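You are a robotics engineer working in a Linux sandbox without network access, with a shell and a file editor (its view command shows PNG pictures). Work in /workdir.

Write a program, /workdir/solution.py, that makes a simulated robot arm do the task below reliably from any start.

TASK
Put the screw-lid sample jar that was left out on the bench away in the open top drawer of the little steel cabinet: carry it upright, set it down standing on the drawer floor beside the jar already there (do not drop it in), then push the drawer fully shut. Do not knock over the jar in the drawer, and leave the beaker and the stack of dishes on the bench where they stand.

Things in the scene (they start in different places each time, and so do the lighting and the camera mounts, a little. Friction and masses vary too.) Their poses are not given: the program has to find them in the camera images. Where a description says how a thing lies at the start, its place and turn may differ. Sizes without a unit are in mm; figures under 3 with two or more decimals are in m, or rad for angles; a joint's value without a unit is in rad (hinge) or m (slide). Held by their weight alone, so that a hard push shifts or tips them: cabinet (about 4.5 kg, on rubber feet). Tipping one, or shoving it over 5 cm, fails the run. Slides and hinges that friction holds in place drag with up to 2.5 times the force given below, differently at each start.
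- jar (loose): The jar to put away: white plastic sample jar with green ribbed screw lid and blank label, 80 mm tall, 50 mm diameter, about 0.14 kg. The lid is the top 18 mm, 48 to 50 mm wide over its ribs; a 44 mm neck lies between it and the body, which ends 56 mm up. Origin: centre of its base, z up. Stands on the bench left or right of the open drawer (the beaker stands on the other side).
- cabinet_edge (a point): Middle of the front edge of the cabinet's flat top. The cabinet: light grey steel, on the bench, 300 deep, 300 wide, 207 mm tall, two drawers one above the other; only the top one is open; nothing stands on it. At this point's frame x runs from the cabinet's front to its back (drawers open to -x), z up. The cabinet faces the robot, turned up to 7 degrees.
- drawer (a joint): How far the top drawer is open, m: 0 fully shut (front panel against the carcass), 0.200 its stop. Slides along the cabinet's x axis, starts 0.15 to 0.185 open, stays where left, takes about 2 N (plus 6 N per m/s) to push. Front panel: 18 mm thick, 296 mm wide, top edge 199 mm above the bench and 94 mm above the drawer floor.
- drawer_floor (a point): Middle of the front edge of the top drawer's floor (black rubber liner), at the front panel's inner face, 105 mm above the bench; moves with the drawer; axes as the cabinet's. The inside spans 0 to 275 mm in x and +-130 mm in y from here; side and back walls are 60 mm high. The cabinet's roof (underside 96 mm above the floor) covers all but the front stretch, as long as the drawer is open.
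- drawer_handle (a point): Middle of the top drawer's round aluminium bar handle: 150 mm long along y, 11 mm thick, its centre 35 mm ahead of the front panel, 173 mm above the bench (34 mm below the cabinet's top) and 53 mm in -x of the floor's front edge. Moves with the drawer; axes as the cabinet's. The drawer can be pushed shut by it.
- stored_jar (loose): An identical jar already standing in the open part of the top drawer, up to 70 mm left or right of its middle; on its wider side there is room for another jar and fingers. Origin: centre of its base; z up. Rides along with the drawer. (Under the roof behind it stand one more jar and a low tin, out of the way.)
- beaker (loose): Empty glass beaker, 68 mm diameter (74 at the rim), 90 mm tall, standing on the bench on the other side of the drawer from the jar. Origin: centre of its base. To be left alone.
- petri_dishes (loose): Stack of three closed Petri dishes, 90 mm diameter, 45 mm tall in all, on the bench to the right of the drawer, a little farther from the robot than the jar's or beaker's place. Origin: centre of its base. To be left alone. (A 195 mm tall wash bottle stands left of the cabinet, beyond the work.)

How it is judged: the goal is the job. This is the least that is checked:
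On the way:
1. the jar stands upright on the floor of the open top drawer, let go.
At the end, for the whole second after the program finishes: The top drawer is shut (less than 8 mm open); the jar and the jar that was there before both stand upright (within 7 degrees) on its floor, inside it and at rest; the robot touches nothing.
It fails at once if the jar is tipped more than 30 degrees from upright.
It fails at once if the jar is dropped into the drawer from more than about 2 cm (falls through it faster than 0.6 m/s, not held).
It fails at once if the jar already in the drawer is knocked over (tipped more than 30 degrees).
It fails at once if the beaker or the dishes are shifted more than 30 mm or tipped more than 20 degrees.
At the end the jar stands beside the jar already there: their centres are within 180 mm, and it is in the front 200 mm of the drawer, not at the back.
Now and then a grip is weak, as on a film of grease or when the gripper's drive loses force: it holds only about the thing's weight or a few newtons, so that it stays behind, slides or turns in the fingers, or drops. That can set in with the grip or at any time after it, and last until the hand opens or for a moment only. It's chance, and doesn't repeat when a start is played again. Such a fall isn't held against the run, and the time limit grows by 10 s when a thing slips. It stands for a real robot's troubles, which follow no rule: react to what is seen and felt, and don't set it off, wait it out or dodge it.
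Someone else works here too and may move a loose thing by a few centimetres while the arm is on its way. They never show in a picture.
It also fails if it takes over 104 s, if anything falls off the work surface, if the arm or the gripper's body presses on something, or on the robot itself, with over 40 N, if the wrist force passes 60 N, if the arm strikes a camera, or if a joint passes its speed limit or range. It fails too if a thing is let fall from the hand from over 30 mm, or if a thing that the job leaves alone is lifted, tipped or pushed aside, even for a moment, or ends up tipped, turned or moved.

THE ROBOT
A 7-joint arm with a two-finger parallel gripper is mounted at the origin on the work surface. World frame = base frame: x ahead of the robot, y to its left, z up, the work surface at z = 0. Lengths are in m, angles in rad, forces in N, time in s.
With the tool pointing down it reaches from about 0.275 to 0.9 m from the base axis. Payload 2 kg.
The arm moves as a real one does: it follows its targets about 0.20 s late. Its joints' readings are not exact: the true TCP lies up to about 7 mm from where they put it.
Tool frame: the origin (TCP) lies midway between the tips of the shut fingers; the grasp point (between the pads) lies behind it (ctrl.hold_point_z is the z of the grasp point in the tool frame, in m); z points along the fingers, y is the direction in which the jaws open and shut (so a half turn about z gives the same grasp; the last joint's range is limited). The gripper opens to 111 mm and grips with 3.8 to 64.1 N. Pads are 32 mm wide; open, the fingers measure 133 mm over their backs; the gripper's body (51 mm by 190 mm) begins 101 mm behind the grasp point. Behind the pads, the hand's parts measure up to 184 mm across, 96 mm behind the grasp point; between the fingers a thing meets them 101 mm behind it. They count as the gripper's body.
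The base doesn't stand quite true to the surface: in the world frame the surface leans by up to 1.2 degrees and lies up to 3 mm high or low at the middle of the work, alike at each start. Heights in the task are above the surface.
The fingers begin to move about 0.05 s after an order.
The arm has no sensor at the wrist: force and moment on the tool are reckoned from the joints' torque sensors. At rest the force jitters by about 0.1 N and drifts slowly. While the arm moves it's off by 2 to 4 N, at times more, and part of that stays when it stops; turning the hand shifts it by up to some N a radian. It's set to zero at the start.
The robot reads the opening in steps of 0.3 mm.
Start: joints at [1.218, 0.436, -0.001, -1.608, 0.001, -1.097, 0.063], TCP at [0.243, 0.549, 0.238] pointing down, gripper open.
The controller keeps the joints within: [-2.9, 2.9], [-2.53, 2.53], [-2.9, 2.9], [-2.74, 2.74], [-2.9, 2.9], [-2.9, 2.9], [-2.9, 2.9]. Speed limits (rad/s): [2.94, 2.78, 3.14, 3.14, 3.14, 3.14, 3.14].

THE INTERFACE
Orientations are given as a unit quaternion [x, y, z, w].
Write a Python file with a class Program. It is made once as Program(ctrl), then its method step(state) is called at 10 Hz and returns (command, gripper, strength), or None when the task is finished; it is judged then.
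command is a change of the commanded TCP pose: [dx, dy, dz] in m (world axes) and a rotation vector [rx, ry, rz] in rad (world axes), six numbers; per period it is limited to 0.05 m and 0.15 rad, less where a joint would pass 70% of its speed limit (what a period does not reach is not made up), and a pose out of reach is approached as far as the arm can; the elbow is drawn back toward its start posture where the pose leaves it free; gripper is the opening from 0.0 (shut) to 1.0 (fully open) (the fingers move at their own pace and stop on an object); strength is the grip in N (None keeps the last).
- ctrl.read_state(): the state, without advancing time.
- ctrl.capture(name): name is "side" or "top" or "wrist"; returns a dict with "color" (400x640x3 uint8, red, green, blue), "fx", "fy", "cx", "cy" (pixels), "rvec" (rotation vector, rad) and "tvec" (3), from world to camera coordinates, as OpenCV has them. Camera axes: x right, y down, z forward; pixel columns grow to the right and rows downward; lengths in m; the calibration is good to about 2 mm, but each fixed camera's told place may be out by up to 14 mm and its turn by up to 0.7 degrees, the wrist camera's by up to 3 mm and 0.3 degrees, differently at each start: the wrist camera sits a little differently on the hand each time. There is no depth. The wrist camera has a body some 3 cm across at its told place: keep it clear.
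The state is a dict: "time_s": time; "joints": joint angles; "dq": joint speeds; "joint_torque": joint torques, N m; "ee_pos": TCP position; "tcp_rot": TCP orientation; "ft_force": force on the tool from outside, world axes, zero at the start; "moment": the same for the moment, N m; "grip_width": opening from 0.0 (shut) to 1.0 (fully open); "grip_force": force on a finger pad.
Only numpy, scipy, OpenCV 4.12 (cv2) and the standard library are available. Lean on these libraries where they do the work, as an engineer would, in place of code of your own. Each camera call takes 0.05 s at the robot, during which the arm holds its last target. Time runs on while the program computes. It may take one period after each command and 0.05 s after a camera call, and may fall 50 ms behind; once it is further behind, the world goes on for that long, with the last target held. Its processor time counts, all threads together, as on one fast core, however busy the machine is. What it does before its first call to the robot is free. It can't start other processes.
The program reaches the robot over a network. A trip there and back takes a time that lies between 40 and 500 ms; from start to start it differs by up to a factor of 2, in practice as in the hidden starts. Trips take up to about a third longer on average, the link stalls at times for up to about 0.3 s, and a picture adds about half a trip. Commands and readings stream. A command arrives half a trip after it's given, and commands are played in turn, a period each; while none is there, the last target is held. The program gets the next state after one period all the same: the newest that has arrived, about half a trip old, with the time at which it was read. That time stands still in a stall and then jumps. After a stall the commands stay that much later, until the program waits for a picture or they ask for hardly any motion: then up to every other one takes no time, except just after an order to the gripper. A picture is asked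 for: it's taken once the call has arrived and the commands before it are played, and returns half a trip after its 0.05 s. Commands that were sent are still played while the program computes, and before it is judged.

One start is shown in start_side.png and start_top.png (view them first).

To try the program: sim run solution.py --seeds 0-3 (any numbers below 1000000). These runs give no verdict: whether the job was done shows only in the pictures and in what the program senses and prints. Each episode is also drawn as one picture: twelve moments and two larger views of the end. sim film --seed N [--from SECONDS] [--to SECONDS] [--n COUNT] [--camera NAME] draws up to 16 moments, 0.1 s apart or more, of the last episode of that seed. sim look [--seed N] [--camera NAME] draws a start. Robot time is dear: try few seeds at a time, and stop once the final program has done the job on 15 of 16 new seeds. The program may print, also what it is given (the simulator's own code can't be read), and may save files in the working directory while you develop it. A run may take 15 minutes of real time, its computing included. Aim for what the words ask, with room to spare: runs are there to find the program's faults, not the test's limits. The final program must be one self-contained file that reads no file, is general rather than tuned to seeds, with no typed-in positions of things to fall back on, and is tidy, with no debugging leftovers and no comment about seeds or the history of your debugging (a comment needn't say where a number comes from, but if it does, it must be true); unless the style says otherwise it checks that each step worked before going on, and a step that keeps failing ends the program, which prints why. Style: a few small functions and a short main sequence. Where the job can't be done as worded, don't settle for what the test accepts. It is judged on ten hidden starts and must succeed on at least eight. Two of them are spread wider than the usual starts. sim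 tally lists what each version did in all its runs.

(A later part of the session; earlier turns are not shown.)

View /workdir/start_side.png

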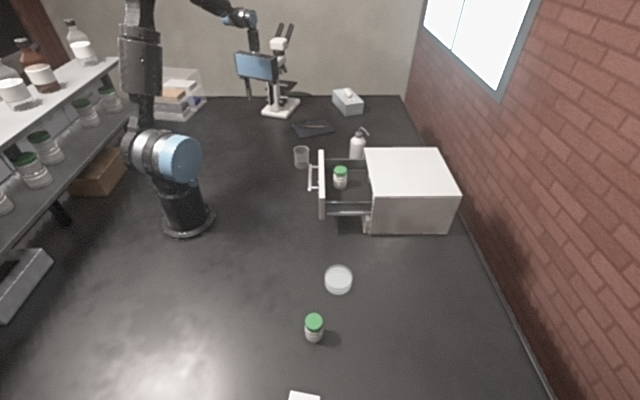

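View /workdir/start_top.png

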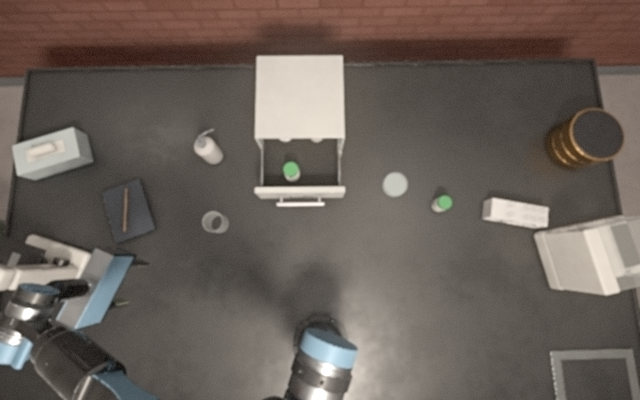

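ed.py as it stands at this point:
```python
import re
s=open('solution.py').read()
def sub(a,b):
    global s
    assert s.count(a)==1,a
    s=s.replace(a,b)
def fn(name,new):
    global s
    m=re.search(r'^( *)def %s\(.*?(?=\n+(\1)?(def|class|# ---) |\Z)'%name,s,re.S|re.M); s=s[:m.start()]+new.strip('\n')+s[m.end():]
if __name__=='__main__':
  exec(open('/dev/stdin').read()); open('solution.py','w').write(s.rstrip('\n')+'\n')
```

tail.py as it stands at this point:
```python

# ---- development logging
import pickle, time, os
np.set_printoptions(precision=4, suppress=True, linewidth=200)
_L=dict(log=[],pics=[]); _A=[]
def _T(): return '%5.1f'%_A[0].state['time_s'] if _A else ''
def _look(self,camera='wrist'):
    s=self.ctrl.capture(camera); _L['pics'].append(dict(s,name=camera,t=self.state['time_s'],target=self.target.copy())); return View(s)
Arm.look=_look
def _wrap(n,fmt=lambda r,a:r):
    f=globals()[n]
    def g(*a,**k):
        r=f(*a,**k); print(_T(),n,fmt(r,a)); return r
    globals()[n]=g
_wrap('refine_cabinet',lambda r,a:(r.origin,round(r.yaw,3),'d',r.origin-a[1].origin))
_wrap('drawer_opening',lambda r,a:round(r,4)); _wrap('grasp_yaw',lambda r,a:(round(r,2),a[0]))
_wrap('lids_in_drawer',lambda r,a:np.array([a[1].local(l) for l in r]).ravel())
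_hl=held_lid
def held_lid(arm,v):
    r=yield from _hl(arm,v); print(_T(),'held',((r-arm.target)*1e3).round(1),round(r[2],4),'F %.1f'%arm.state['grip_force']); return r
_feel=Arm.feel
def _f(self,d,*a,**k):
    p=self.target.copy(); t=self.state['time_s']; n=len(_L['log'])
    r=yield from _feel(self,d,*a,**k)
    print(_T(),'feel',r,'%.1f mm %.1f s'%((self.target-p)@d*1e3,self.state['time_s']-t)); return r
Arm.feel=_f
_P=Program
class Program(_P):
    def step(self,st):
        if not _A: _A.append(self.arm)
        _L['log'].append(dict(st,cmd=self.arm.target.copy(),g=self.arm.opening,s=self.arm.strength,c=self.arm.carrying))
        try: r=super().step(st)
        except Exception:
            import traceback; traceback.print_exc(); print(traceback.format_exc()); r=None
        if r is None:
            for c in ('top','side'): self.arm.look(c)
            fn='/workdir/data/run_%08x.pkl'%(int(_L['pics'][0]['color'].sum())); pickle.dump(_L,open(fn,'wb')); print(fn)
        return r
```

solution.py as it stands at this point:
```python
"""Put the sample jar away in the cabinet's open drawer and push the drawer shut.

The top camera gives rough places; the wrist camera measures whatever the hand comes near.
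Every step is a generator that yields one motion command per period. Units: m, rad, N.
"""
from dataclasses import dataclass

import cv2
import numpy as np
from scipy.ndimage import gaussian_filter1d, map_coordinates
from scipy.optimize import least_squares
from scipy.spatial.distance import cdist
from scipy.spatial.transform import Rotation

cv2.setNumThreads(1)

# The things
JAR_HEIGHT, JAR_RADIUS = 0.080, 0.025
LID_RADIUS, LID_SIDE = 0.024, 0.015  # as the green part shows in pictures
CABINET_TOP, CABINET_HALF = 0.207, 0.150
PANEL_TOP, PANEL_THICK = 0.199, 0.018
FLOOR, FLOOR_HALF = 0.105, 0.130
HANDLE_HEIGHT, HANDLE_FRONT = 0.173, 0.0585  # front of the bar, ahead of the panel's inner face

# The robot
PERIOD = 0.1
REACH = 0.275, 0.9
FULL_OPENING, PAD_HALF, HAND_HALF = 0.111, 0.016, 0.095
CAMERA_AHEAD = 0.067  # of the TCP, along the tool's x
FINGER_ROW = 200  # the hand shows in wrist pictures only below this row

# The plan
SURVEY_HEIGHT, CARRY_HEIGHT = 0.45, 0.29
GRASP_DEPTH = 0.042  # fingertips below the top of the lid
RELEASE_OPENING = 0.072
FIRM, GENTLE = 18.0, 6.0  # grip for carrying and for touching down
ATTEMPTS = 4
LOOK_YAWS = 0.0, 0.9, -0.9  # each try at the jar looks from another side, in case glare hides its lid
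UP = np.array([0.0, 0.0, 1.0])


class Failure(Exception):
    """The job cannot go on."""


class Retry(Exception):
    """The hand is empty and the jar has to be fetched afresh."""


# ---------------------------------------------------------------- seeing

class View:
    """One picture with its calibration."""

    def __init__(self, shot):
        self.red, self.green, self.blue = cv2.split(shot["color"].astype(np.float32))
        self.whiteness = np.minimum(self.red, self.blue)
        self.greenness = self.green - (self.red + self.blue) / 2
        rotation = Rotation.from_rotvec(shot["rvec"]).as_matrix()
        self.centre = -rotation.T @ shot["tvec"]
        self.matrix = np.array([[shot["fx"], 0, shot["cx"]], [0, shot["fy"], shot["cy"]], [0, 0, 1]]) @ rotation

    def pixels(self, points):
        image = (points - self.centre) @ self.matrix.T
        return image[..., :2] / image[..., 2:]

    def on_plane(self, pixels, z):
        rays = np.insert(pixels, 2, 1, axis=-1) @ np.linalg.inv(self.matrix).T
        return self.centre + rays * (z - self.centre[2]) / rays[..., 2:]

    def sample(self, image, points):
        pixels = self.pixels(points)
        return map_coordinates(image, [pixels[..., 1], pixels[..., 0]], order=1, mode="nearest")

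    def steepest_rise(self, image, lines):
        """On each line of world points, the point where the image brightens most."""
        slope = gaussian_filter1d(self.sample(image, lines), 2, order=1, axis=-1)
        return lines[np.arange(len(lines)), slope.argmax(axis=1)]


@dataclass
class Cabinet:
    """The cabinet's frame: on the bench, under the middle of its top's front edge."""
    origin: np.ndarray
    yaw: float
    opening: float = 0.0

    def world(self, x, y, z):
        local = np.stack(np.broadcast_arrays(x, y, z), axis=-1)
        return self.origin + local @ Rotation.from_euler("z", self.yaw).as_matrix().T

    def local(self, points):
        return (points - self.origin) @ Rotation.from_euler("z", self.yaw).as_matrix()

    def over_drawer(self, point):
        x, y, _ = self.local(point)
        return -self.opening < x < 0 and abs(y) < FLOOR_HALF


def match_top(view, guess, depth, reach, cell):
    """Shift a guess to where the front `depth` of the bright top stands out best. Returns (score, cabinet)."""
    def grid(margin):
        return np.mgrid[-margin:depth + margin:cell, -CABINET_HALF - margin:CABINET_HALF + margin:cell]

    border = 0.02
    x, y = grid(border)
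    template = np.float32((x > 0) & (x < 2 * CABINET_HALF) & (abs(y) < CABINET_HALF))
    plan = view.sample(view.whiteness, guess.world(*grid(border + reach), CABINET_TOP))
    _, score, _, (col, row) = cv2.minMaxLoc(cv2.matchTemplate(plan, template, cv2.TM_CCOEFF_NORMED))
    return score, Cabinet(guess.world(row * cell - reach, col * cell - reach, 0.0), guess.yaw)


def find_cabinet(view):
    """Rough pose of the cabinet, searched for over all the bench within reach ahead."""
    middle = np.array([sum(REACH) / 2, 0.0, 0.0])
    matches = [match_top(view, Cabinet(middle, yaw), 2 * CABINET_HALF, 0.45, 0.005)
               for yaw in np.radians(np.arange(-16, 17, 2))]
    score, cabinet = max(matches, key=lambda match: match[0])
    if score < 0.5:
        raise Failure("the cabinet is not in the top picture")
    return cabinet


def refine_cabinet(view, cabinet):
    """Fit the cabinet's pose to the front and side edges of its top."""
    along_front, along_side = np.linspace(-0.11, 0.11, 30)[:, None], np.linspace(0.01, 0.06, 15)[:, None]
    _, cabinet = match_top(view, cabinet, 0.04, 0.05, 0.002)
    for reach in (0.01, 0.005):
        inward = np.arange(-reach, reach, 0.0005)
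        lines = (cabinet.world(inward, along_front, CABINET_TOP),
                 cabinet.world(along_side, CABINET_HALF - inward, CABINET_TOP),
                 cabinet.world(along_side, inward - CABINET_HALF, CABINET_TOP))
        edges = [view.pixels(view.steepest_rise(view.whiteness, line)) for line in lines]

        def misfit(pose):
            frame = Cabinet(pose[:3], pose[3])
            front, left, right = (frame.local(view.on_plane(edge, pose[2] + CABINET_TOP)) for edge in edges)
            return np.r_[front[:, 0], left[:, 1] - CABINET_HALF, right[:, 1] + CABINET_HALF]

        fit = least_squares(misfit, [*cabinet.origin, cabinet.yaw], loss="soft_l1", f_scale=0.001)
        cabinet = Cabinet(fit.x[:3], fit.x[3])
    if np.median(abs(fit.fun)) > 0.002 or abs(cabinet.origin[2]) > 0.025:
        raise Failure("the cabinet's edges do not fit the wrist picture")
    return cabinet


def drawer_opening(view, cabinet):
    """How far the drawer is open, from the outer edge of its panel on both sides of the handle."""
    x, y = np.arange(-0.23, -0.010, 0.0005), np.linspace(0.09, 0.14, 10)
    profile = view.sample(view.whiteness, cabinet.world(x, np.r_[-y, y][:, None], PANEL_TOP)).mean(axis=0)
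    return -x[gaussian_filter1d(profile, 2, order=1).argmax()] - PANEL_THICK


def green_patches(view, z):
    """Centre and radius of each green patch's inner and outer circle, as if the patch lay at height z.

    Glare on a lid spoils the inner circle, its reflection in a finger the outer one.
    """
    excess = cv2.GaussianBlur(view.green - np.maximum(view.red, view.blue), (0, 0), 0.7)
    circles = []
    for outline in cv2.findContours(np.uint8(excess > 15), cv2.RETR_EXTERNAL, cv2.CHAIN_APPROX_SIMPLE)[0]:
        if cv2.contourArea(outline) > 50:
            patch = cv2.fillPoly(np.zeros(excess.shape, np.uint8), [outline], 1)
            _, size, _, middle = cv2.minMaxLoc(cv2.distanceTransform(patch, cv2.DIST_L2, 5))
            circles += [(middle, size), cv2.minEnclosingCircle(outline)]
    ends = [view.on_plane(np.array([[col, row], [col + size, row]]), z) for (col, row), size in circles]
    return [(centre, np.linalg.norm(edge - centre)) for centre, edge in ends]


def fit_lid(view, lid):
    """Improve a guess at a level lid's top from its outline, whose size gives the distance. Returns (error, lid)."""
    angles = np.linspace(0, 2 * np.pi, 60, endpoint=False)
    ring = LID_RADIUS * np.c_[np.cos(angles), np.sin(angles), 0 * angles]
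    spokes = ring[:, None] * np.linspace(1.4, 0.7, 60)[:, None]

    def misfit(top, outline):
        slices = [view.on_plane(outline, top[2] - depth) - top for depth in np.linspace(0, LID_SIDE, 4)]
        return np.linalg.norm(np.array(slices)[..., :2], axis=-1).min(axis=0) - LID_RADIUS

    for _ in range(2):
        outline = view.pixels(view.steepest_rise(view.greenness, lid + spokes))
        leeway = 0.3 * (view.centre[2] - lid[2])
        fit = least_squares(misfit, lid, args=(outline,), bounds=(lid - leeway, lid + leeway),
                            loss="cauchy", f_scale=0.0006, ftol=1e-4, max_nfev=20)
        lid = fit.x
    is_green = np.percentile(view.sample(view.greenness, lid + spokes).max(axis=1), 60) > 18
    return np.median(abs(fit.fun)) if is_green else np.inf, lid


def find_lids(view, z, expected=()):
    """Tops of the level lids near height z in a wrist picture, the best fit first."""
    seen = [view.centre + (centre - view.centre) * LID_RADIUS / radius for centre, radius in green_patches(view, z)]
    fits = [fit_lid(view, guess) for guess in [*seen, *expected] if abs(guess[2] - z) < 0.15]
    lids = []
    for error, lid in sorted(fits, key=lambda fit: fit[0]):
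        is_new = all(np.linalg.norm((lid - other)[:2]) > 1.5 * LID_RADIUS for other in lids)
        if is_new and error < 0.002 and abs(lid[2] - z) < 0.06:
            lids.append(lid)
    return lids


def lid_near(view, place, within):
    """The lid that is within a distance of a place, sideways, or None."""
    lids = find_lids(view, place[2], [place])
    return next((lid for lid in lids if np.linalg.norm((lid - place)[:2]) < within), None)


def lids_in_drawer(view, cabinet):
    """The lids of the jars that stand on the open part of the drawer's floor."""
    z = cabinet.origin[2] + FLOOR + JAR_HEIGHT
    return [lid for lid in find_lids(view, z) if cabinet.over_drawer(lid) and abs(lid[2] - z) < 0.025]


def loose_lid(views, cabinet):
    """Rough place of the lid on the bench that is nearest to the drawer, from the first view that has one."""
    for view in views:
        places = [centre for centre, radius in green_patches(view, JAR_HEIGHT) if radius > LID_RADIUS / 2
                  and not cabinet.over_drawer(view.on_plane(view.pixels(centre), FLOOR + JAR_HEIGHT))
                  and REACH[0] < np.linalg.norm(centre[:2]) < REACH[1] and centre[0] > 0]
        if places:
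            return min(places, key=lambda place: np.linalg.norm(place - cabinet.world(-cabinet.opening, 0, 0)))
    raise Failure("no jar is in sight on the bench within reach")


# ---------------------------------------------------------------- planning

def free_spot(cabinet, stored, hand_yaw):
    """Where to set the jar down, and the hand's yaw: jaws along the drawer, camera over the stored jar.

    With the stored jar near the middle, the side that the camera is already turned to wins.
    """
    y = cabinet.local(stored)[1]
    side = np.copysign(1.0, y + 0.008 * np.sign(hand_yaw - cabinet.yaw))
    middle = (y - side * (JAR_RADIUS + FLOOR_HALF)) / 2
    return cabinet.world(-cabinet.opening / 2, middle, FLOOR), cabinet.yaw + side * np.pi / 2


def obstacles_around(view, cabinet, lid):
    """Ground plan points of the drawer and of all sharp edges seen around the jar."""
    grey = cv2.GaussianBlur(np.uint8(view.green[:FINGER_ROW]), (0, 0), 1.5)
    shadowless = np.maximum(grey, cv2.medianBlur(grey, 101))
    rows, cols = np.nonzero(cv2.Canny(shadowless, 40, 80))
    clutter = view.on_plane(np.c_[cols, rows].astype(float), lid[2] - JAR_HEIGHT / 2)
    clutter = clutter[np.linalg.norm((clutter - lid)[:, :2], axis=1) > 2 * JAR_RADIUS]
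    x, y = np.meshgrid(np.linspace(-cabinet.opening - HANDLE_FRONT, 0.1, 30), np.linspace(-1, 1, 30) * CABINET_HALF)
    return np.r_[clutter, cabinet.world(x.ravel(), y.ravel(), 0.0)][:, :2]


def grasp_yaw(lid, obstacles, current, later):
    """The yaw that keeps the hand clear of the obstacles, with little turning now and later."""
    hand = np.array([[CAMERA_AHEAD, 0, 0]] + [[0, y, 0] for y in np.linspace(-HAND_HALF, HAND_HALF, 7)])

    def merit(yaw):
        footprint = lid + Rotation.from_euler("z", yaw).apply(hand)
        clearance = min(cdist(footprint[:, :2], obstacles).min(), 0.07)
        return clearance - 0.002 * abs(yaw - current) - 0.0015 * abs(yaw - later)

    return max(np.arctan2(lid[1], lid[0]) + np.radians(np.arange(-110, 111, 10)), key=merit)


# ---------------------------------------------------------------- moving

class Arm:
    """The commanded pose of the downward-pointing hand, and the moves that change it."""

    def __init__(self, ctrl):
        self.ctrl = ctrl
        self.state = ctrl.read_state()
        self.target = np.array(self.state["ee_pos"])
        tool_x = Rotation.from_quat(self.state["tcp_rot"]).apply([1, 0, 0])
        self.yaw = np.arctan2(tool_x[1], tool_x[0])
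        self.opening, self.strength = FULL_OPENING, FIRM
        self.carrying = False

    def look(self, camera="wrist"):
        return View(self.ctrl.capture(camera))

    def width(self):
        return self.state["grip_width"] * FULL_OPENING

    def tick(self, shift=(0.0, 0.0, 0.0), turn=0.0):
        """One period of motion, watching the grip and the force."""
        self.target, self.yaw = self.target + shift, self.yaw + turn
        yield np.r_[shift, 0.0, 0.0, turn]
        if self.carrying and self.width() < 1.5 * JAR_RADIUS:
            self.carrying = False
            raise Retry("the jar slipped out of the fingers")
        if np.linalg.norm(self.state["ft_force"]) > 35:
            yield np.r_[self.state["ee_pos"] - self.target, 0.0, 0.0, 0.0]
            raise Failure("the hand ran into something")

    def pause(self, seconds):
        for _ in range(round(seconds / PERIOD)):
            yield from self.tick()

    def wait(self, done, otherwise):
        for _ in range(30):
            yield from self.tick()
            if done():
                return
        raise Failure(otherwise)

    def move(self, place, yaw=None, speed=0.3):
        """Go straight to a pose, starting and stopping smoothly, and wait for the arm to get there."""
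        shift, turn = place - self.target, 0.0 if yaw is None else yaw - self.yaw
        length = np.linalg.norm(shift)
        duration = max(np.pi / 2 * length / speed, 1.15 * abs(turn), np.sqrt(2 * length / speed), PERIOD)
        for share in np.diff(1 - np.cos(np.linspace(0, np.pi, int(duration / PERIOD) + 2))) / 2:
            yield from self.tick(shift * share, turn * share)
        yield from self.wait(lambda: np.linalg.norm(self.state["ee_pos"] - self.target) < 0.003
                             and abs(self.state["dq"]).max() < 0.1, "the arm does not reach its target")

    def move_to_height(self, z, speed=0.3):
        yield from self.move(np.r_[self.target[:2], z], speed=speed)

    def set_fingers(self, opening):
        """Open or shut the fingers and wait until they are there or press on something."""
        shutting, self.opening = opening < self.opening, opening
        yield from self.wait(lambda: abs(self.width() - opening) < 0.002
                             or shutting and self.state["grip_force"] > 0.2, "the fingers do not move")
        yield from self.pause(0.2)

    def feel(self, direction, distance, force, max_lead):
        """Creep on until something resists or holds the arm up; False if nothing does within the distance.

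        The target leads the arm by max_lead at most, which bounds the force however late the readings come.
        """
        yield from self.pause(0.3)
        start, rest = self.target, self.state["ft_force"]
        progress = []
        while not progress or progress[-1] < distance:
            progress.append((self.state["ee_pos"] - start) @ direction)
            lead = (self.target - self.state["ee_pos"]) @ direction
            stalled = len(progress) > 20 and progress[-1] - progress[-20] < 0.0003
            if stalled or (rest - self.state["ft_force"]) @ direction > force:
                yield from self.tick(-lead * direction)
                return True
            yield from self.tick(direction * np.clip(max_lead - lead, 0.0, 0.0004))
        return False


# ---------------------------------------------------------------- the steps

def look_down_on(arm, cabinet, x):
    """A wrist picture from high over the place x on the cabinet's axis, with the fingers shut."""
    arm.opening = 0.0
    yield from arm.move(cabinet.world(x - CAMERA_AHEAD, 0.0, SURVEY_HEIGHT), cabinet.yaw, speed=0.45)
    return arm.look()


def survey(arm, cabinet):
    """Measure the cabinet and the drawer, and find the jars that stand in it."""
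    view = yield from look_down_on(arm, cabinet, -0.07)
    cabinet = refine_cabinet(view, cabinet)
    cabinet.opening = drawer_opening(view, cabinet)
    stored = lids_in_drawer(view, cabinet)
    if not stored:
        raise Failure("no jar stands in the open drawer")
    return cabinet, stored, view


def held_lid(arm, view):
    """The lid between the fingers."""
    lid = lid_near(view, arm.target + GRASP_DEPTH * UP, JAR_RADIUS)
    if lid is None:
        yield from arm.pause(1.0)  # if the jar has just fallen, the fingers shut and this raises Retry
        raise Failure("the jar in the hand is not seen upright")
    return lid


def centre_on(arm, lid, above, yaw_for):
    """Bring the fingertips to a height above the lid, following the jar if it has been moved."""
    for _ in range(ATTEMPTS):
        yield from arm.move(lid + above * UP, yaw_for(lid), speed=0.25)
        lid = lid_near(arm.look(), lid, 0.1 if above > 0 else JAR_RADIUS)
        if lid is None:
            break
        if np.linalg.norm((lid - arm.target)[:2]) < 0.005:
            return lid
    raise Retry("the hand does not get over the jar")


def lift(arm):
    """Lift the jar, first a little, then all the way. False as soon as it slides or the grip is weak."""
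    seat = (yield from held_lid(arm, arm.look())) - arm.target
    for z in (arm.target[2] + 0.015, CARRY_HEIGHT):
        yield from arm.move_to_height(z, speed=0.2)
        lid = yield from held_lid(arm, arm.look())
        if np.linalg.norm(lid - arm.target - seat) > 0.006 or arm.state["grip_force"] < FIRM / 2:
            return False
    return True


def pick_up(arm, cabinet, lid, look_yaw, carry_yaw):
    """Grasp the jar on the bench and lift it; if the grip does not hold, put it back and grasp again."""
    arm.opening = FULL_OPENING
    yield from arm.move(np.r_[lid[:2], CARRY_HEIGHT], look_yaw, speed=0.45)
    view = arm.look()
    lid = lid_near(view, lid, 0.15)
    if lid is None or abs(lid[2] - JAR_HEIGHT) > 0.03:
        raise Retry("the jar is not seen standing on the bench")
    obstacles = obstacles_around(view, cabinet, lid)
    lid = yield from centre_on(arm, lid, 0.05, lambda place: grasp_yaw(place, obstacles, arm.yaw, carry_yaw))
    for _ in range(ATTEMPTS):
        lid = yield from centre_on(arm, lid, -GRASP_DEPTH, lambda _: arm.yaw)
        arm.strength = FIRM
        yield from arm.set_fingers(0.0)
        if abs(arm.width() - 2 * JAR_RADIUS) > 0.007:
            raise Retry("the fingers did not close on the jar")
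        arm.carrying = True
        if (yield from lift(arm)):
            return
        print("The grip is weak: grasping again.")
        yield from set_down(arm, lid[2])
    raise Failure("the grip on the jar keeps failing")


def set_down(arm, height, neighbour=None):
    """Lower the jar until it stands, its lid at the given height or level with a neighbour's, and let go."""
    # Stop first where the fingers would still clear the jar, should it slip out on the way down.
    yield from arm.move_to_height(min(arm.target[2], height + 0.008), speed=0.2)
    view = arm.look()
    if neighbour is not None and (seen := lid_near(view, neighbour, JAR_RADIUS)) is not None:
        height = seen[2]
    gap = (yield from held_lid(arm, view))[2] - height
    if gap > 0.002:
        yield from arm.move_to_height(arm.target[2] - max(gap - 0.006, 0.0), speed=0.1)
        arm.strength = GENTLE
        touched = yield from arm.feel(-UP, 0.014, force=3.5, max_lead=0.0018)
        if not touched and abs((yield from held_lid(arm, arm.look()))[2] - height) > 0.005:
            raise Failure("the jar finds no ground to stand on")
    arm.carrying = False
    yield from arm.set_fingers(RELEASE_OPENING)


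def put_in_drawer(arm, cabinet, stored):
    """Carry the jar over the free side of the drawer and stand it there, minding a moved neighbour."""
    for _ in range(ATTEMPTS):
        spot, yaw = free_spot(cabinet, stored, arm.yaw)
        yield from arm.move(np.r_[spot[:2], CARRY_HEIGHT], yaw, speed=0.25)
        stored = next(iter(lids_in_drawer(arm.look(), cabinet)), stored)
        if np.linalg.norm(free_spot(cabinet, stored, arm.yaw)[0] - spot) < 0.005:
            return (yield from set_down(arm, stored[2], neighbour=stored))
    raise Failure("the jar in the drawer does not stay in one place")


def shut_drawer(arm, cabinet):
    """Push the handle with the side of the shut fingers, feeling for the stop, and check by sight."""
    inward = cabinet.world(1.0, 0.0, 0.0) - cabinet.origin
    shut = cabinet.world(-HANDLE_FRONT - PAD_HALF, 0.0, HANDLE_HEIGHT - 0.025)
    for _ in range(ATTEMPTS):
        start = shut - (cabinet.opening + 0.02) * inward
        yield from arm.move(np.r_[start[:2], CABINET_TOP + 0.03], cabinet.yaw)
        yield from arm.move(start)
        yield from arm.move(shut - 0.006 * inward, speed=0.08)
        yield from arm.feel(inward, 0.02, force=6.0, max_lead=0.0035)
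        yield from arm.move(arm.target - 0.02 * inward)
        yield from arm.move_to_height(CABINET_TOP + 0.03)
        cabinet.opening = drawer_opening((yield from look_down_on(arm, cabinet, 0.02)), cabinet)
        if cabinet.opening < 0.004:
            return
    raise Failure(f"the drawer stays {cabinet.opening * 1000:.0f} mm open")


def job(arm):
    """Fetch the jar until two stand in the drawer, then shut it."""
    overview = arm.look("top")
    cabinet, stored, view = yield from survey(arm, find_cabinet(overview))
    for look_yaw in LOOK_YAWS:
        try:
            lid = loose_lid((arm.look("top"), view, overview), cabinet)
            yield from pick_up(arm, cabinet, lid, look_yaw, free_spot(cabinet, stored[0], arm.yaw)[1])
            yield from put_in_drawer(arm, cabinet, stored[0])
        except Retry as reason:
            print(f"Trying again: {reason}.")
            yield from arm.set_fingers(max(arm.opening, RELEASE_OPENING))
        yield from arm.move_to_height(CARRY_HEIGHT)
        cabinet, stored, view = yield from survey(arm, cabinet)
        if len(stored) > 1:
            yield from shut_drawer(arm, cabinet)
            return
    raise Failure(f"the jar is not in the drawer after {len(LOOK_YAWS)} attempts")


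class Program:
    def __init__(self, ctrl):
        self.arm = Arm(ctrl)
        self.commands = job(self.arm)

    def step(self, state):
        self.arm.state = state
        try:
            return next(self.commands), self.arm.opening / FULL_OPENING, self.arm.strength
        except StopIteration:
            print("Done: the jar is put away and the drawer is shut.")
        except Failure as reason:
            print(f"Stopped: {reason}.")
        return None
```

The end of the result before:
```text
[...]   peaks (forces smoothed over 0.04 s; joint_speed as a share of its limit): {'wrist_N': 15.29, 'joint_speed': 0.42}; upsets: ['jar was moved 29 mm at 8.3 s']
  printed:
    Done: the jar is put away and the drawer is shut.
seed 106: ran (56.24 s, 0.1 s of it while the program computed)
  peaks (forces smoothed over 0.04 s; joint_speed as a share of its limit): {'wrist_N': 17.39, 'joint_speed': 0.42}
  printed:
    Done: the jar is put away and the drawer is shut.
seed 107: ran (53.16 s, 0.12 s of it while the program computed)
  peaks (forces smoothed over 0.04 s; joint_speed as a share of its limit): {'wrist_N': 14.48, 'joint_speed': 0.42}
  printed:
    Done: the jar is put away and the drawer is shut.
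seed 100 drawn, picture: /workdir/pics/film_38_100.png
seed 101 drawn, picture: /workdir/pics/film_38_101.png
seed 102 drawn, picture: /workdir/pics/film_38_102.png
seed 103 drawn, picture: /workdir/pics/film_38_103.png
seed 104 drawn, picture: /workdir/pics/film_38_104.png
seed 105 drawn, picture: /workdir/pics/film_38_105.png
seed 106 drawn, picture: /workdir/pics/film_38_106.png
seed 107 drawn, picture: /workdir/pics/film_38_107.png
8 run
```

```bash
cd /workdir; sim run solution.py --seeds 108-115
```

View /workdir/pics/film_38_101.png

```text
seed 108: ran (58.08 s, 0.05 s of it while the program computed)
  peaks (forces smoothed over 0.04 s; joint_speed as a share of its limit): {'wrist_N': 16.4, 'joint_speed': 0.42}; upsets: ['jar was moved 27 mm at 8.6 s']
  printed:
    Done: the jar is put away and the drawer is shut.
seed 109: ran (50.43 s, 0.1 s of it while the program computed)
  peaks (forces smoothed over 0.04 s; joint_speed as a share of its limit): {'wrist_N': 13.6, 'joint_speed': 0.43}
  printed:
    Done: the jar is put away and the drawer is shut.
seed 110: ran (60.88 s, 0.05 s of it while the program computed)
  peaks (forces smoothed over 0.04 s; joint_speed as a share of its limit): {'wrist_N': 15.43, 'joint_speed': 0.43}
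  printed:
    The grip is weak: grasping again.
    Done: the jar is put away and the drawer is shut.
seed 111: ran (53.32 s, 0.05 s of it while the program computed)
  peaks (forces smoothed over 0.04 s; joint_speed as a share of its limit): {'wrist_N': 15.54, 'joint_speed': 0.43}
  printed:
    Done: the jar is put away and the drawer is shut.
seed 112: ran (10.1 s)
  peaks (forces smoothed over 0.04 s; joint_speed as a share of its limit): {'wrist_N': 37.3, 'joint_speed': 0.21}
  printed:
    Stopped: the hand ran into something.
seed 113: ran (54.99 s)
  peaks (forces smoothed over 0.04 s; joint_speed as a share of its limit): {'wrist_N': 16.95, 'joint_speed': 0.42}
  printed:
    Done: the jar is put away and the drawer is shut.
seed 114: ran (55.2 s)
  peaks (forces smoothed over 0.04 s; joint_speed as a share of its limit): {'wrist_N': 14.64, 'joint_speed': 0.43}
  printed:
    Done: the jar is put away and the drawer is shut.
seed 115: ran (49.05 s)
  peaks (forces smoothed over 0.04 s; joint_speed as a share of its limit): {'wrist_N': 18.49, 'joint_speed': 0.43}
  printed:
    Done: the jar is put away and the drawer is shut.
seed 108 drawn, picture: /workdir/pics/film_46_108.png
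seed 109 drawn, picture: /workdir/pics/film_46_109.png
seed 110 drawn, picture: /workdir/pics/film_46_110.png
seed 111 drawn, picture: /workdir/pics/film_46_111.png
seed 112 drawn, picture: /workdir/pics/film_46_112.png
seed 113 drawn, picture: /workdir/pics/film_46_113.png
seed 114 drawn, picture: /workdir/pics/film_46_114.png
seed 115 drawn, picture: /workdir/pics/film_46_115.png
8 run
```

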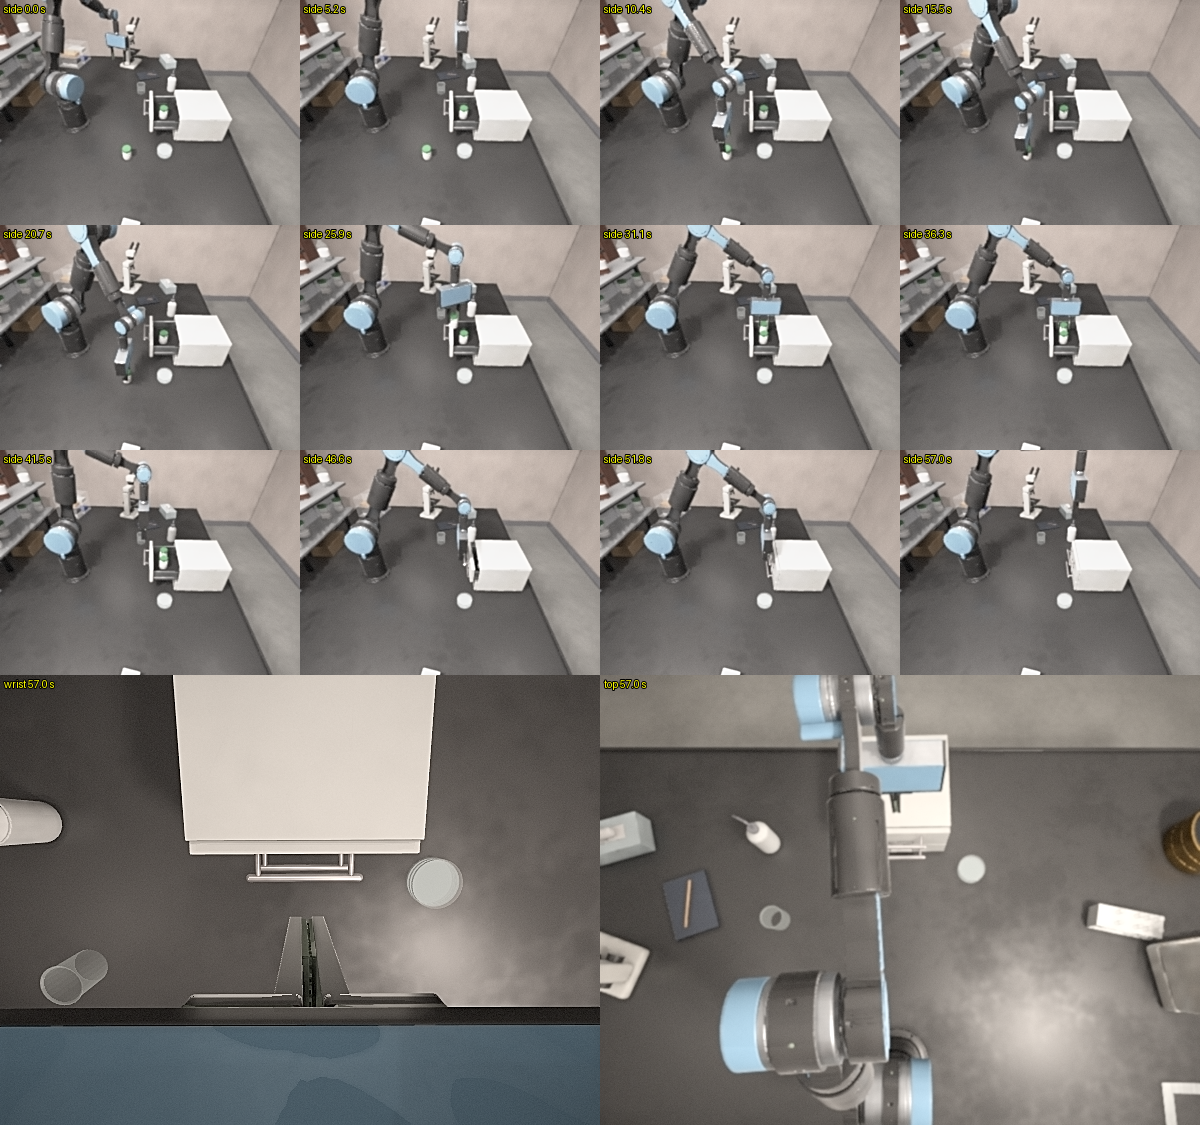

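View /workdir/pics/film_46_112.png

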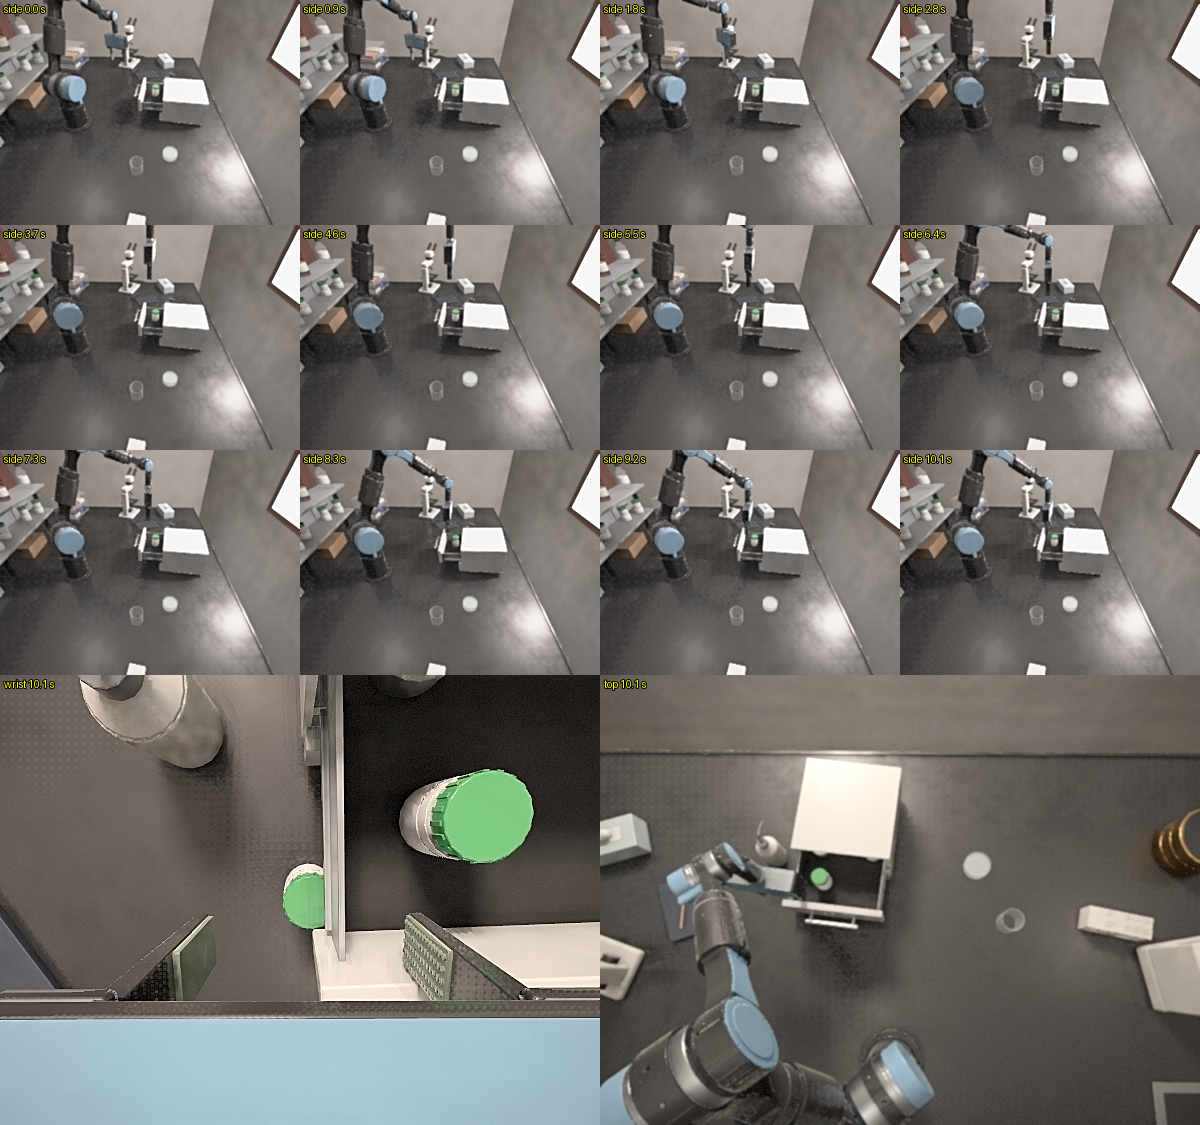

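```bash
cd /workdir; mkdir -p looks; time (for s in 112 $(seq 200 318); do p=$(sim look --seed $s --camera top | sed 's/picture: //'); cp $p looks/$s.png; done); python3 - <<'E'
import cv2,numpy as np,glob
fs=sorted(glob.glob('looks/*.png')); ims=[]
for f in fs:
    im=cv2.imread(f)[110:270,170:490].copy(); im=cv2.resize(im,None,fx=.6,fy=.6,interpolation=cv2.INTER_AREA); cv2.putText(im,f[6:9],(0,92),0,.4,(0,255,255)); ims.append(im)
cv2.imwrite('m.png',np.vstack([np.hstack(ims[i:i+10]) for i in range(0,120,10)]))
E
```

View /workdir/m.png

```text

real	4m47.051s
user	0m4.520s
sys	0m1.476s
```

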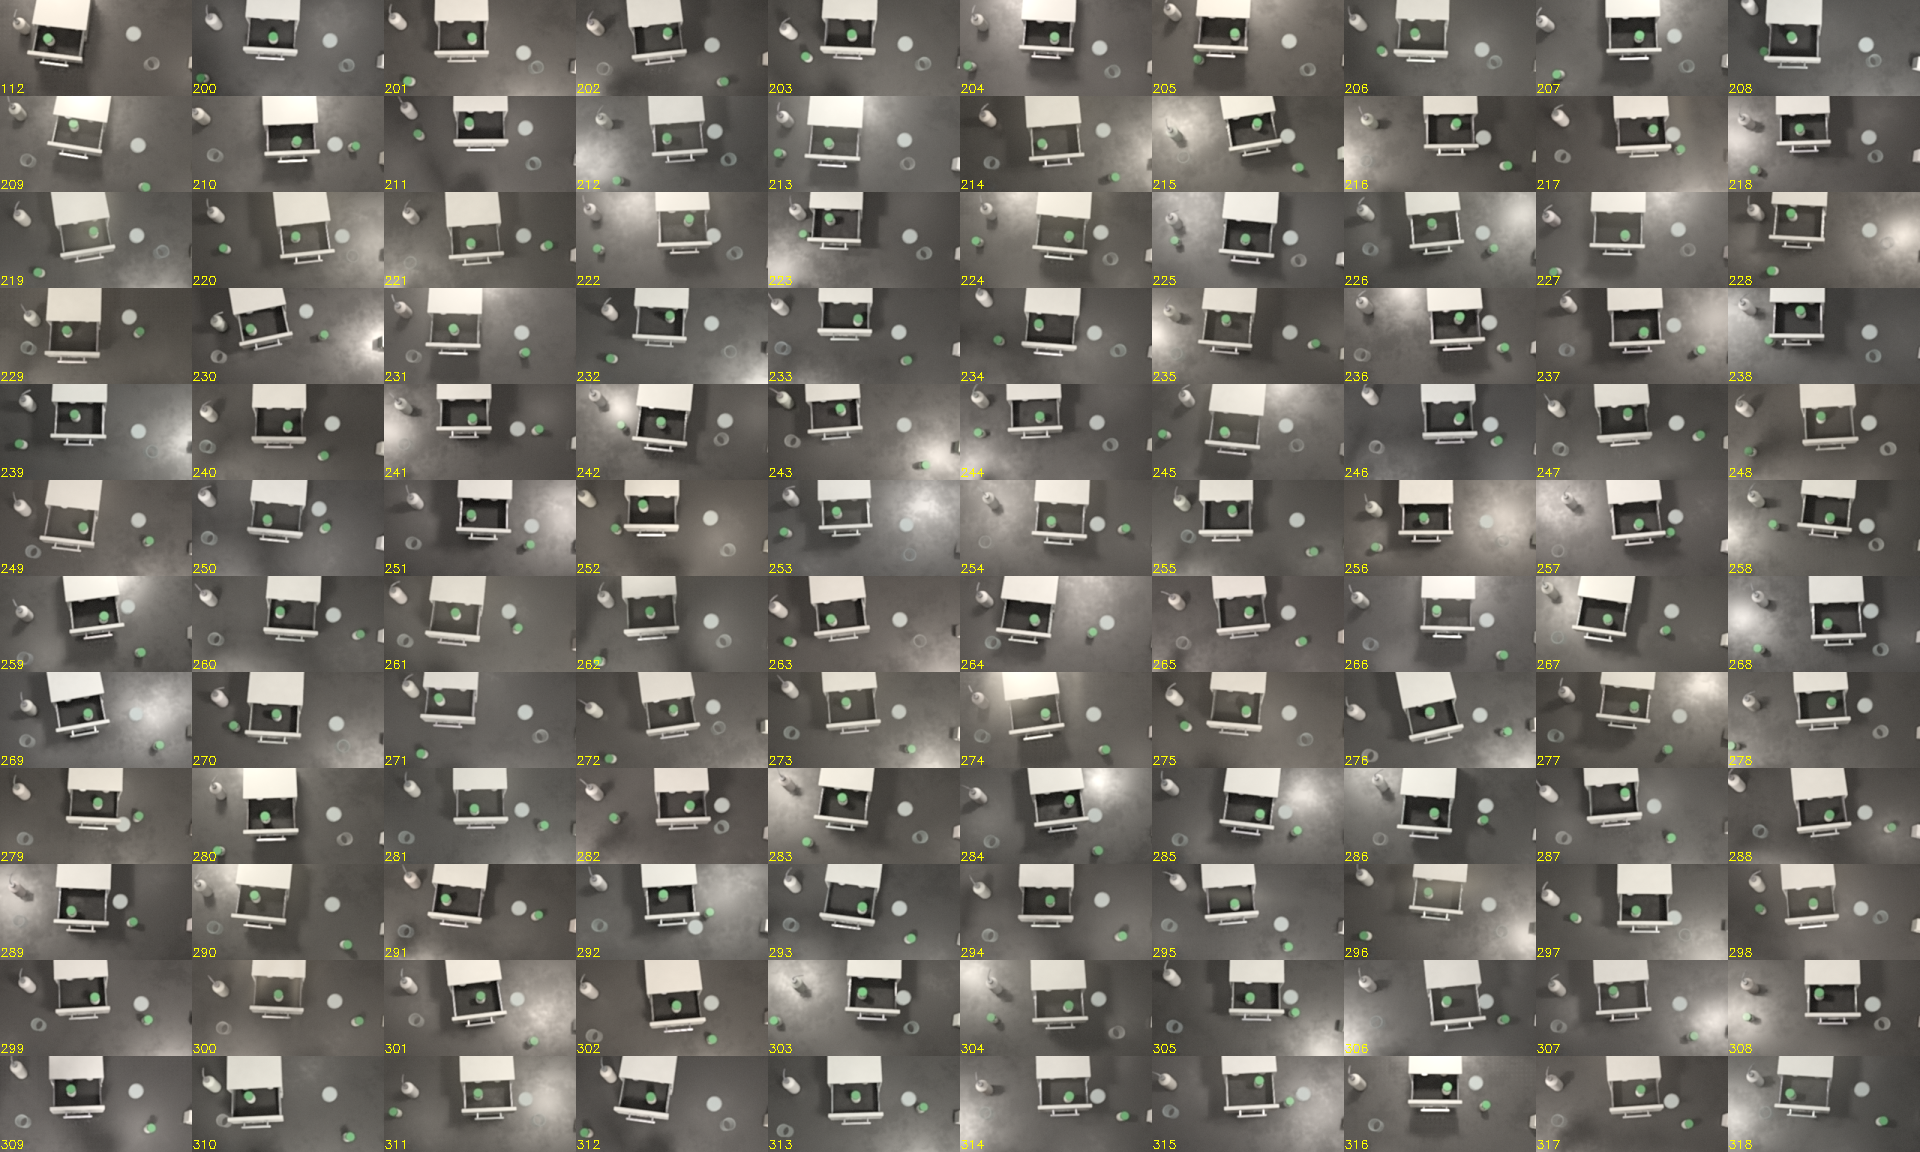

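```bash
cd /workdir; cp solution.py v1.py; python3 ed.py <<'E'
def rep(start,end,new):
    global s
    i=s.index(start); j=s.index(end,i); s=s[:i]+new.lstrip('\n')+s[j:]
sub("HANDLE_HEIGHT, HANDLE_FRONT = 0.173, 0.0585  # front of the bar, ahead of the panel's inner face",
    "HANDLE_HEIGHT, HANDLE_HALF = 0.173, 0.075\nHANDLE_FRONT = 0.0585  # front of the bar, ahead of the panel's inner face")
sub("FULL_OPENING, PAD_HALF, HAND_HALF = 0.111, 0.016, 0.095","FULL_OPENING, PAD_HALF = 0.111, 0.016")
sub("FINGER_ROW =","""# Ground plans of the hand's parts in the tool frame: centre's x, half size in x, half size in y
FINGERS, BODY, CAMERA = (0.0, PAD_HALF, 0.067), (0.0, 0.026, 0.095), (CAMERA_AHEAD, 0.015, 0.015)
FINGER_ROW =""")
sub("SURVEY_HEIGHT, CARRY_HEIGHT = 0.45, 0.29","SURVEY_HEIGHT, CARRY_HEIGHT, CLEAR_HEIGHT = 0.45, 0.29, CABINET_TOP + 0.03")
sub("RELEASE_OPENING = 0.072\n","RELEASE_OPENING = 0.072\nLEAN = 0.6  # of the hand, to reach a jar that stands close beside the drawer\n")
s=s.replace("CABINET_TOP + 0.03]","CLEAR_HEIGHT]").replace("(CABINET_TOP + 0.03)","(CLEAR_HEIGHT)")
sub('''    def over_drawer(self''','''    def direction(self, x, y):
        return self.world(x, y, 0.0) - self.origin

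    def side_of(self, point):
        return np.copysign(1.0, self.local(point)[1])

    def over_drawer(self''')
sub("inward = cabinet.world(1.0, 0.0, 0.0) - cabinet.origin","inward = cabinet.direction(1.0, 0.0)")
rep("def loose_lid","\n\n\n# ---",'''
def loose_lid(view, cabinet):
    """Rough place of the lid on the bench that is nearest to the drawer, or None."""
    places = [centre for centre, radius in green_patches(view, JAR_HEIGHT) if radius > LID_RADIUS / 2
              and not cabinet.over_drawer(view.on_plane(view.pixels(centre), FLOOR + JAR_HEIGHT))
              and REACH[0] < np.linalg.norm(centre[:2]) < REACH[1] and centre[0] > 0]
    return min(places, key=lambda place: np.linalg.norm(place - cabinet.origin), default=None)''')
rep("def obstacles_around","\n\n\n# ---",'''
def obstacles_around(view, cabinet, lid):
    """Ground plan points of the (low, tall) things around the jar: the drawer and whatever shows sharp edges."""
    grey = cv2.GaussianBlur(np.uint8(view.green[:FINGER_ROW]), (0, 0), 1.5)
    shadowless = np.maximum(grey, cv2.medianBlur(grey, 101))
    rows, cols = np.nonzero(cv2.Canny(shadowless, 40, 80))
    clutter = view.on_plane(np.c_[cols, rows].astype(float), lid[2] - JAR_HEIGHT / 2)
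    clutter = clutter[np.linalg.norm((clutter - lid)[:, :2], axis=1) > 2 * JAR_RADIUS]
    across = np.linspace(-1, 1, 40)[:, None]
    drawer = cabinet.world(np.linspace(-cabinet.opening - PANEL_THICK, 0.1, 40), across * CABINET_HALF, 0.0)
    handle = cabinet.world(-cabinet.opening - HANDLE_FRONT, across * HANDLE_HALF, 0.0)
    tall = np.concatenate([drawer, handle], axis=1).reshape(-1, 3)
    beside_bottle = cabinet.side_of(lid) > 0  # the dishes on the other side pass under the hand's body
    return np.r_[tall, clutter], np.r_[tall, clutter] if beside_bottle else tall


def room(lid, yaw, obstacles):
    """The least distance between the obstacles and the open hand around the jar; negative where they overlap."""
    low, tall = obstacles
    distances = []
    for (ahead, *half), points in ((FINGERS, low), (BODY, tall), (CAMERA, tall)):
        beyond = abs(Rotation.from_euler("z", -yaw).apply(points - lid)[:, :2] - [ahead, 0.0]) - half
        distances.append(beyond.max(axis=1).min())
    return min(distances)


def grasp_yaw(lid, obstacles, current, later):
    """The yaw that keeps the hand clear of the obstacles, with little turning now and later."""
    def merit(yaw):
        return min(room(lid, yaw, obstacles), 0.04) - 0.002 * abs(yaw - current) - 0.0015 * abs(yaw - later)

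    return max([current, *np.arctan2(lid[1], lid[0]) + np.radians(np.arange(-110, 111, 3))], key=merit)''')
sub("from scipy.spatial.distance import cdist\n","")
sub('"""The commanded pose of the downward-pointing hand, and the moves that change it."""','"""The hand\'s commanded pose and the moves that change it. It points down, unless it leans to its camera\'s side."""')
sub("        self.yaw = np.arctan2(tool_x[1], tool_x[0])\n","        self.yaw, self.lean = np.arctan2(tool_x[1], tool_x[0]), 0.0\n")
sub('''turn=0.0):
        """One period of motion, watching the grip and the force."""
        self.target, self.yaw = self.target + shift, self.yaw + turn
        yield np.r_[shift, 0.0, 0.0, turn]
''','''turn=(0.0, 0.0)):
        """One period of motion, watching the grip and the force. turn is the change of yaw and lean."""
        before = Rotation.from_euler("ZY", [self.yaw, self.lean])
        self.target, self.yaw, self.lean = self.target + shift, self.yaw + turn[0], self.lean + turn[1]
        yield np.r_[shift, (Rotation.from_euler("ZY", [self.yaw, self.lean]) * before.inv()).as_rotvec()]
''')
sub("def move(self, place, yaw=None, speed=0.3):","def move(self, place, yaw=None, lean=0.0, speed=0.3):")
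sub('''        shift, turn = place - self.target, 0.0 if yaw is None else yaw - self.yaw
''','''        shift = place - self.target
        turn = np.zeros(2) if yaw is None else np.array([yaw - self.yaw, lean - self.lean])
''')
sub("1.15 * abs(turn)","1.15 * np.linalg.norm(turn)")
sub('''    def set_fingers(''','''    def rise(self):
        if self.target[2] < CLEAR_HEIGHT - 0.005:
            yield from self.move_to_height(CLEAR_HEIGHT)

    def set_fingers(''')
sub("yield from arm.move_to_height(CLEAR_HEIGHT)","yield from arm.rise()")
sub("    return cabinet, stored, view\n","    return cabinet, stored\n")
rep("def centre_on","\n\n\ndef lift",'''
def find_jar(arm, cabinet, look_yaw):
    """Find the jar on the bench and look at it from above. Returns its lid and the obstacles around it."""
    place = loose_lid(arm.look("top"), cabinet)
    for side in (1, -1):
        if place is None:  # the arm or the drawer may hide it from the top camera
            yield from arm.move(cabinet.world(-0.22, side * 0.3, CARRY_HEIGHT), cabinet.yaw, speed=0.45)
            place = loose_lid(arm.look(), cabinet)
    if place is None:
        raise Failure("no jar is in sight on the bench within reach")
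    viewpoint = place + cabinet.direction(0.0, 0.06 * cabinet.side_of(place))
    yield from arm.move(np.r_[viewpoint[:2], CARRY_HEIGHT], look_yaw, speed=0.45)
    view = arm.look()
    lid = lid_near(view, place, 0.15)
    if lid is None or abs(lid[2] - JAR_HEIGHT) > 0.03:
        raise Retry("the jar is not seen standing on the bench")
    return lid, obstacles_around(view, cabinet, lid)


def look_again(arm, lid, within):
    lid = lid_near(arm.look(), lid, within)
    if lid is None:
        raise Retry("the jar is lost from sight")
    return lid


def close_on_jar(arm):
    arm.strength = FIRM
    yield from arm.set_fingers(0.0)
    if abs(arm.width() - 2 * JAR_RADIUS) > 0.007:
        raise Retry("the fingers did not close on the jar")


def draw_out(arm, cabinet, lid):
    """Reach in with the hand leaning away from the drawer, and stand the jar farther out. Returns its lid."""
    side = cabinet.side_of(lid)
    back = np.cos(LEAN) * UP + cabinet.direction(0.0, side * np.sin(LEAN))
    arm.opening = 0.085
    yield from arm.rise()
    yield from arm.move(lid + 0.2 * back, cabinet.yaw + side * np.pi / 2, LEAN)
    yield from arm.move(lid + 0.06 * back)
    lid = yield from ()  or look_again(arm, lid, 0.06)
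    if abs(cabinet.local(lid)[1]) < CABINET_HALF - 0.015:
        raise Failure("the jar stands too far under the drawer to be reached")
    yield from arm.move(lid - 0.025 * UP + 0.07 * back)
    yield from arm.move(lid - 0.025 * UP, speed=0.15)
    yield from close_on_jar(arm)
    pull = cabinet.direction(-0.04, side * 0.07)
    yield from arm.move(arm.target + 0.005 * UP)
    yield from arm.move(arm.target + pull, speed=0.1)
    arm.strength = GENTLE
    yield from arm.feel(-UP, 0.009, force=3.5, max_lead=0.0018)
    yield from arm.set_fingers(0.085)
    yield from arm.move(arm.target + 0.09 * back)
    lid = look_again(arm, lid + pull, 0.1)
    yield from arm.move(arm.target + 0.13 * back)
    return lid


def approach(arm, cabinet, lid, obstacles, carry_yaw):
    """Bring the open hand just above the jar, turned clear of all else, following the jar if it is moved."""
    for _ in range(ATTEMPTS):
        yaw = grasp_yaw(lid, obstacles, arm.yaw, carry_yaw)
        if room(lid, yaw, obstacles) < 0.01 and abs(cabinet.local(lid)[1]) < CABINET_HALF + 0.07:
            lid = yield from draw_out(arm, cabinet, lid)
            continue
        arm.opening = FULL_OPENING
        if yaw != arm.yaw or arm.target[2] > CABINET_TOP:
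            yield from arm.rise()
            yield from arm.move(np.r_[lid[:2], CLEAR_HEIGHT], yaw)
        yield from arm.move(lid + 0.05 * UP)
        lid = look_again(arm, lid, 0.1)
        if np.linalg.norm((lid - arm.target)[:2]) < 0.007:
            return lid
    raise Retry("the hand does not get over the jar")'''.replace("yield from ()  or ",""))
rep("def pick_up","\n\n\ndef set_down",'''
def pick_up(arm, lid):
    """Grasp the jar below the hand and lift it; if the grip does not hold, put it back and grasp again."""
    for _ in range(ATTEMPTS):
        yield from arm.move(lid - GRASP_DEPTH * UP, speed=0.25)
        lid = look_again(arm, lid, JAR_RADIUS)
        if np.linalg.norm((lid - arm.target)[:2]) > 0.005:
            yield from arm.move(lid - GRASP_DEPTH * UP)
        yield from close_on_jar(arm)
        arm.carrying = True
        if (yield from lift(arm)):
            return
        print("The grip is weak: grasping again.")
        yield from set_down(arm, lid[2])
    raise Failure("the grip on the jar keeps failing")''')
rep("def job","\n\n\nclass Program",'''
def job(arm):
    """Fetch the jar until two stand in the drawer, then shut it."""
    cabinet, stored = yield from survey(arm, find_cabinet(arm.look("top")))
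    for look_yaw in LOOK_YAWS:
        try:
            _, carry_yaw = free_spot(cabinet, stored[0], arm.yaw)
            lid, obstacles = yield from find_jar(arm, cabinet, look_yaw)
            lid = yield from approach(arm, cabinet, lid, obstacles, carry_yaw)
            yield from pick_up(arm, lid)
            yield from put_in_drawer(arm, cabinet, stored[0])
        except Retry as reason:
            print(f"Trying again: {reason}.")
            yield from arm.set_fingers(max(arm.opening, RELEASE_OPENING))
        yield from arm.rise()
        cabinet, stored = yield from survey(arm, cabinet)
        if len(stored) > 1:
            yield from shut_drawer(arm, cabinet)
            return
    raise Failure(f"the jar is not in the drawer after {len(LOOK_YAWS)} attempts")''')
E
python3 - <<'E'
s=open('/workdir/tail.py').read()
s=s.replace("(round(r,2),a[0])","(round(r,2),a[0],'room %.3f'%room(a[0],r,a[1]))")
s=s.replace("_hl=held_lid","""_wrap('look_again',lambda r,a:(r,r-a[1]))
_wrap('obstacles_around',lambda r,a:a[1].local(a[2]))
_hl=held_lid""")
open('/workdir/tail.py','w').write(s)
E
awk 'length>120' solution.py; cat solution.py tail.py > dev.py;  sim run dev.py --seeds 112 2>&1
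```

```text
seed 112: ran (81.48 s)
  peaks (forces smoothed over 0.04 s; joint_speed as a share of its limit): {'wrist_N': 14.68, 'joint_speed': 0.44}
  printed:
      3.2 refine_cabinet (array([0.6293, 0.1568, 0.0018]), np.float64(-0.109), 'd', array([-0.0218, -0.0176,  0.0018]))
      3.2 drawer_opening 0.152
      3.2 lids_in_drawer [-0.0662  0.0562  0.1866]
      8.8 obstacles_around [-0.1408  0.1452  0.0731]
      8.8 grasp_yaw (np.float64(1.47), array([0.5051, 0.3163, 0.0749]), 'room -0.023')
     14.2 look_again (array([0.5072, 0.3202, 0.0828]), array([0.0021, 0.0039, 0.0079]))
     25.1 feel True 4.5 mm 3.7 s
     27.6 look_again (array([0.4762, 0.3958, 0.0834]), array([0.0011, 0.0017, 0.0006]))
     30.0 grasp_yaw (np.float64(1.46), array([0.4762, 0.3958, 0.0834]), 'room 0.045')
     33.3 look_again (array([0.4749, 0.392 , 0.0804]), array([-0.0013, -0.0038, -0.003 ]))
     35.7 look_again (array([0.4751, 0.3922, 0.0806]), array([0.0002, 0.0002, 0.0002]))
     37.4 held [ 1.  -0.7 40.8] 0.0792 F 18.0
     39.3 held [ 1.  -0.3 40.8] 0.0942 F 18.0
     42.5 held [ 1.  -0.6 40.4] 0.3304 F 18.0
     45.8 lids_in_drawer [-0.0668  0.058   0.184 ]
     48.3 held [ 1.1 -0.4 41.1] 0.2349 F 18.0
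     56.4 feel True 8.5 mm 5.8 s
     61.2 refine_cabinet (array([0.6287, 0.157 , 0.0017]), np.float64(-0.112), 'd', array([-0.0006,  0.0003, -0.0001]))
     61.2 drawer_opening 0.152
     61.2 lids_in_drawer [-0.074  -0.0513  0.1823 -0.0657  0.0562  0.185 ]
     73.5 feel True 6.6 mm 4.2 s
     77.8 drawer_opening -0.001
    Done: the jar is put away and the drawer is shut.
    /workdir/data/run_049ab147.pkl
seed 112 drawn, picture: /workdir/pics/film_47_112.png
1 run
```

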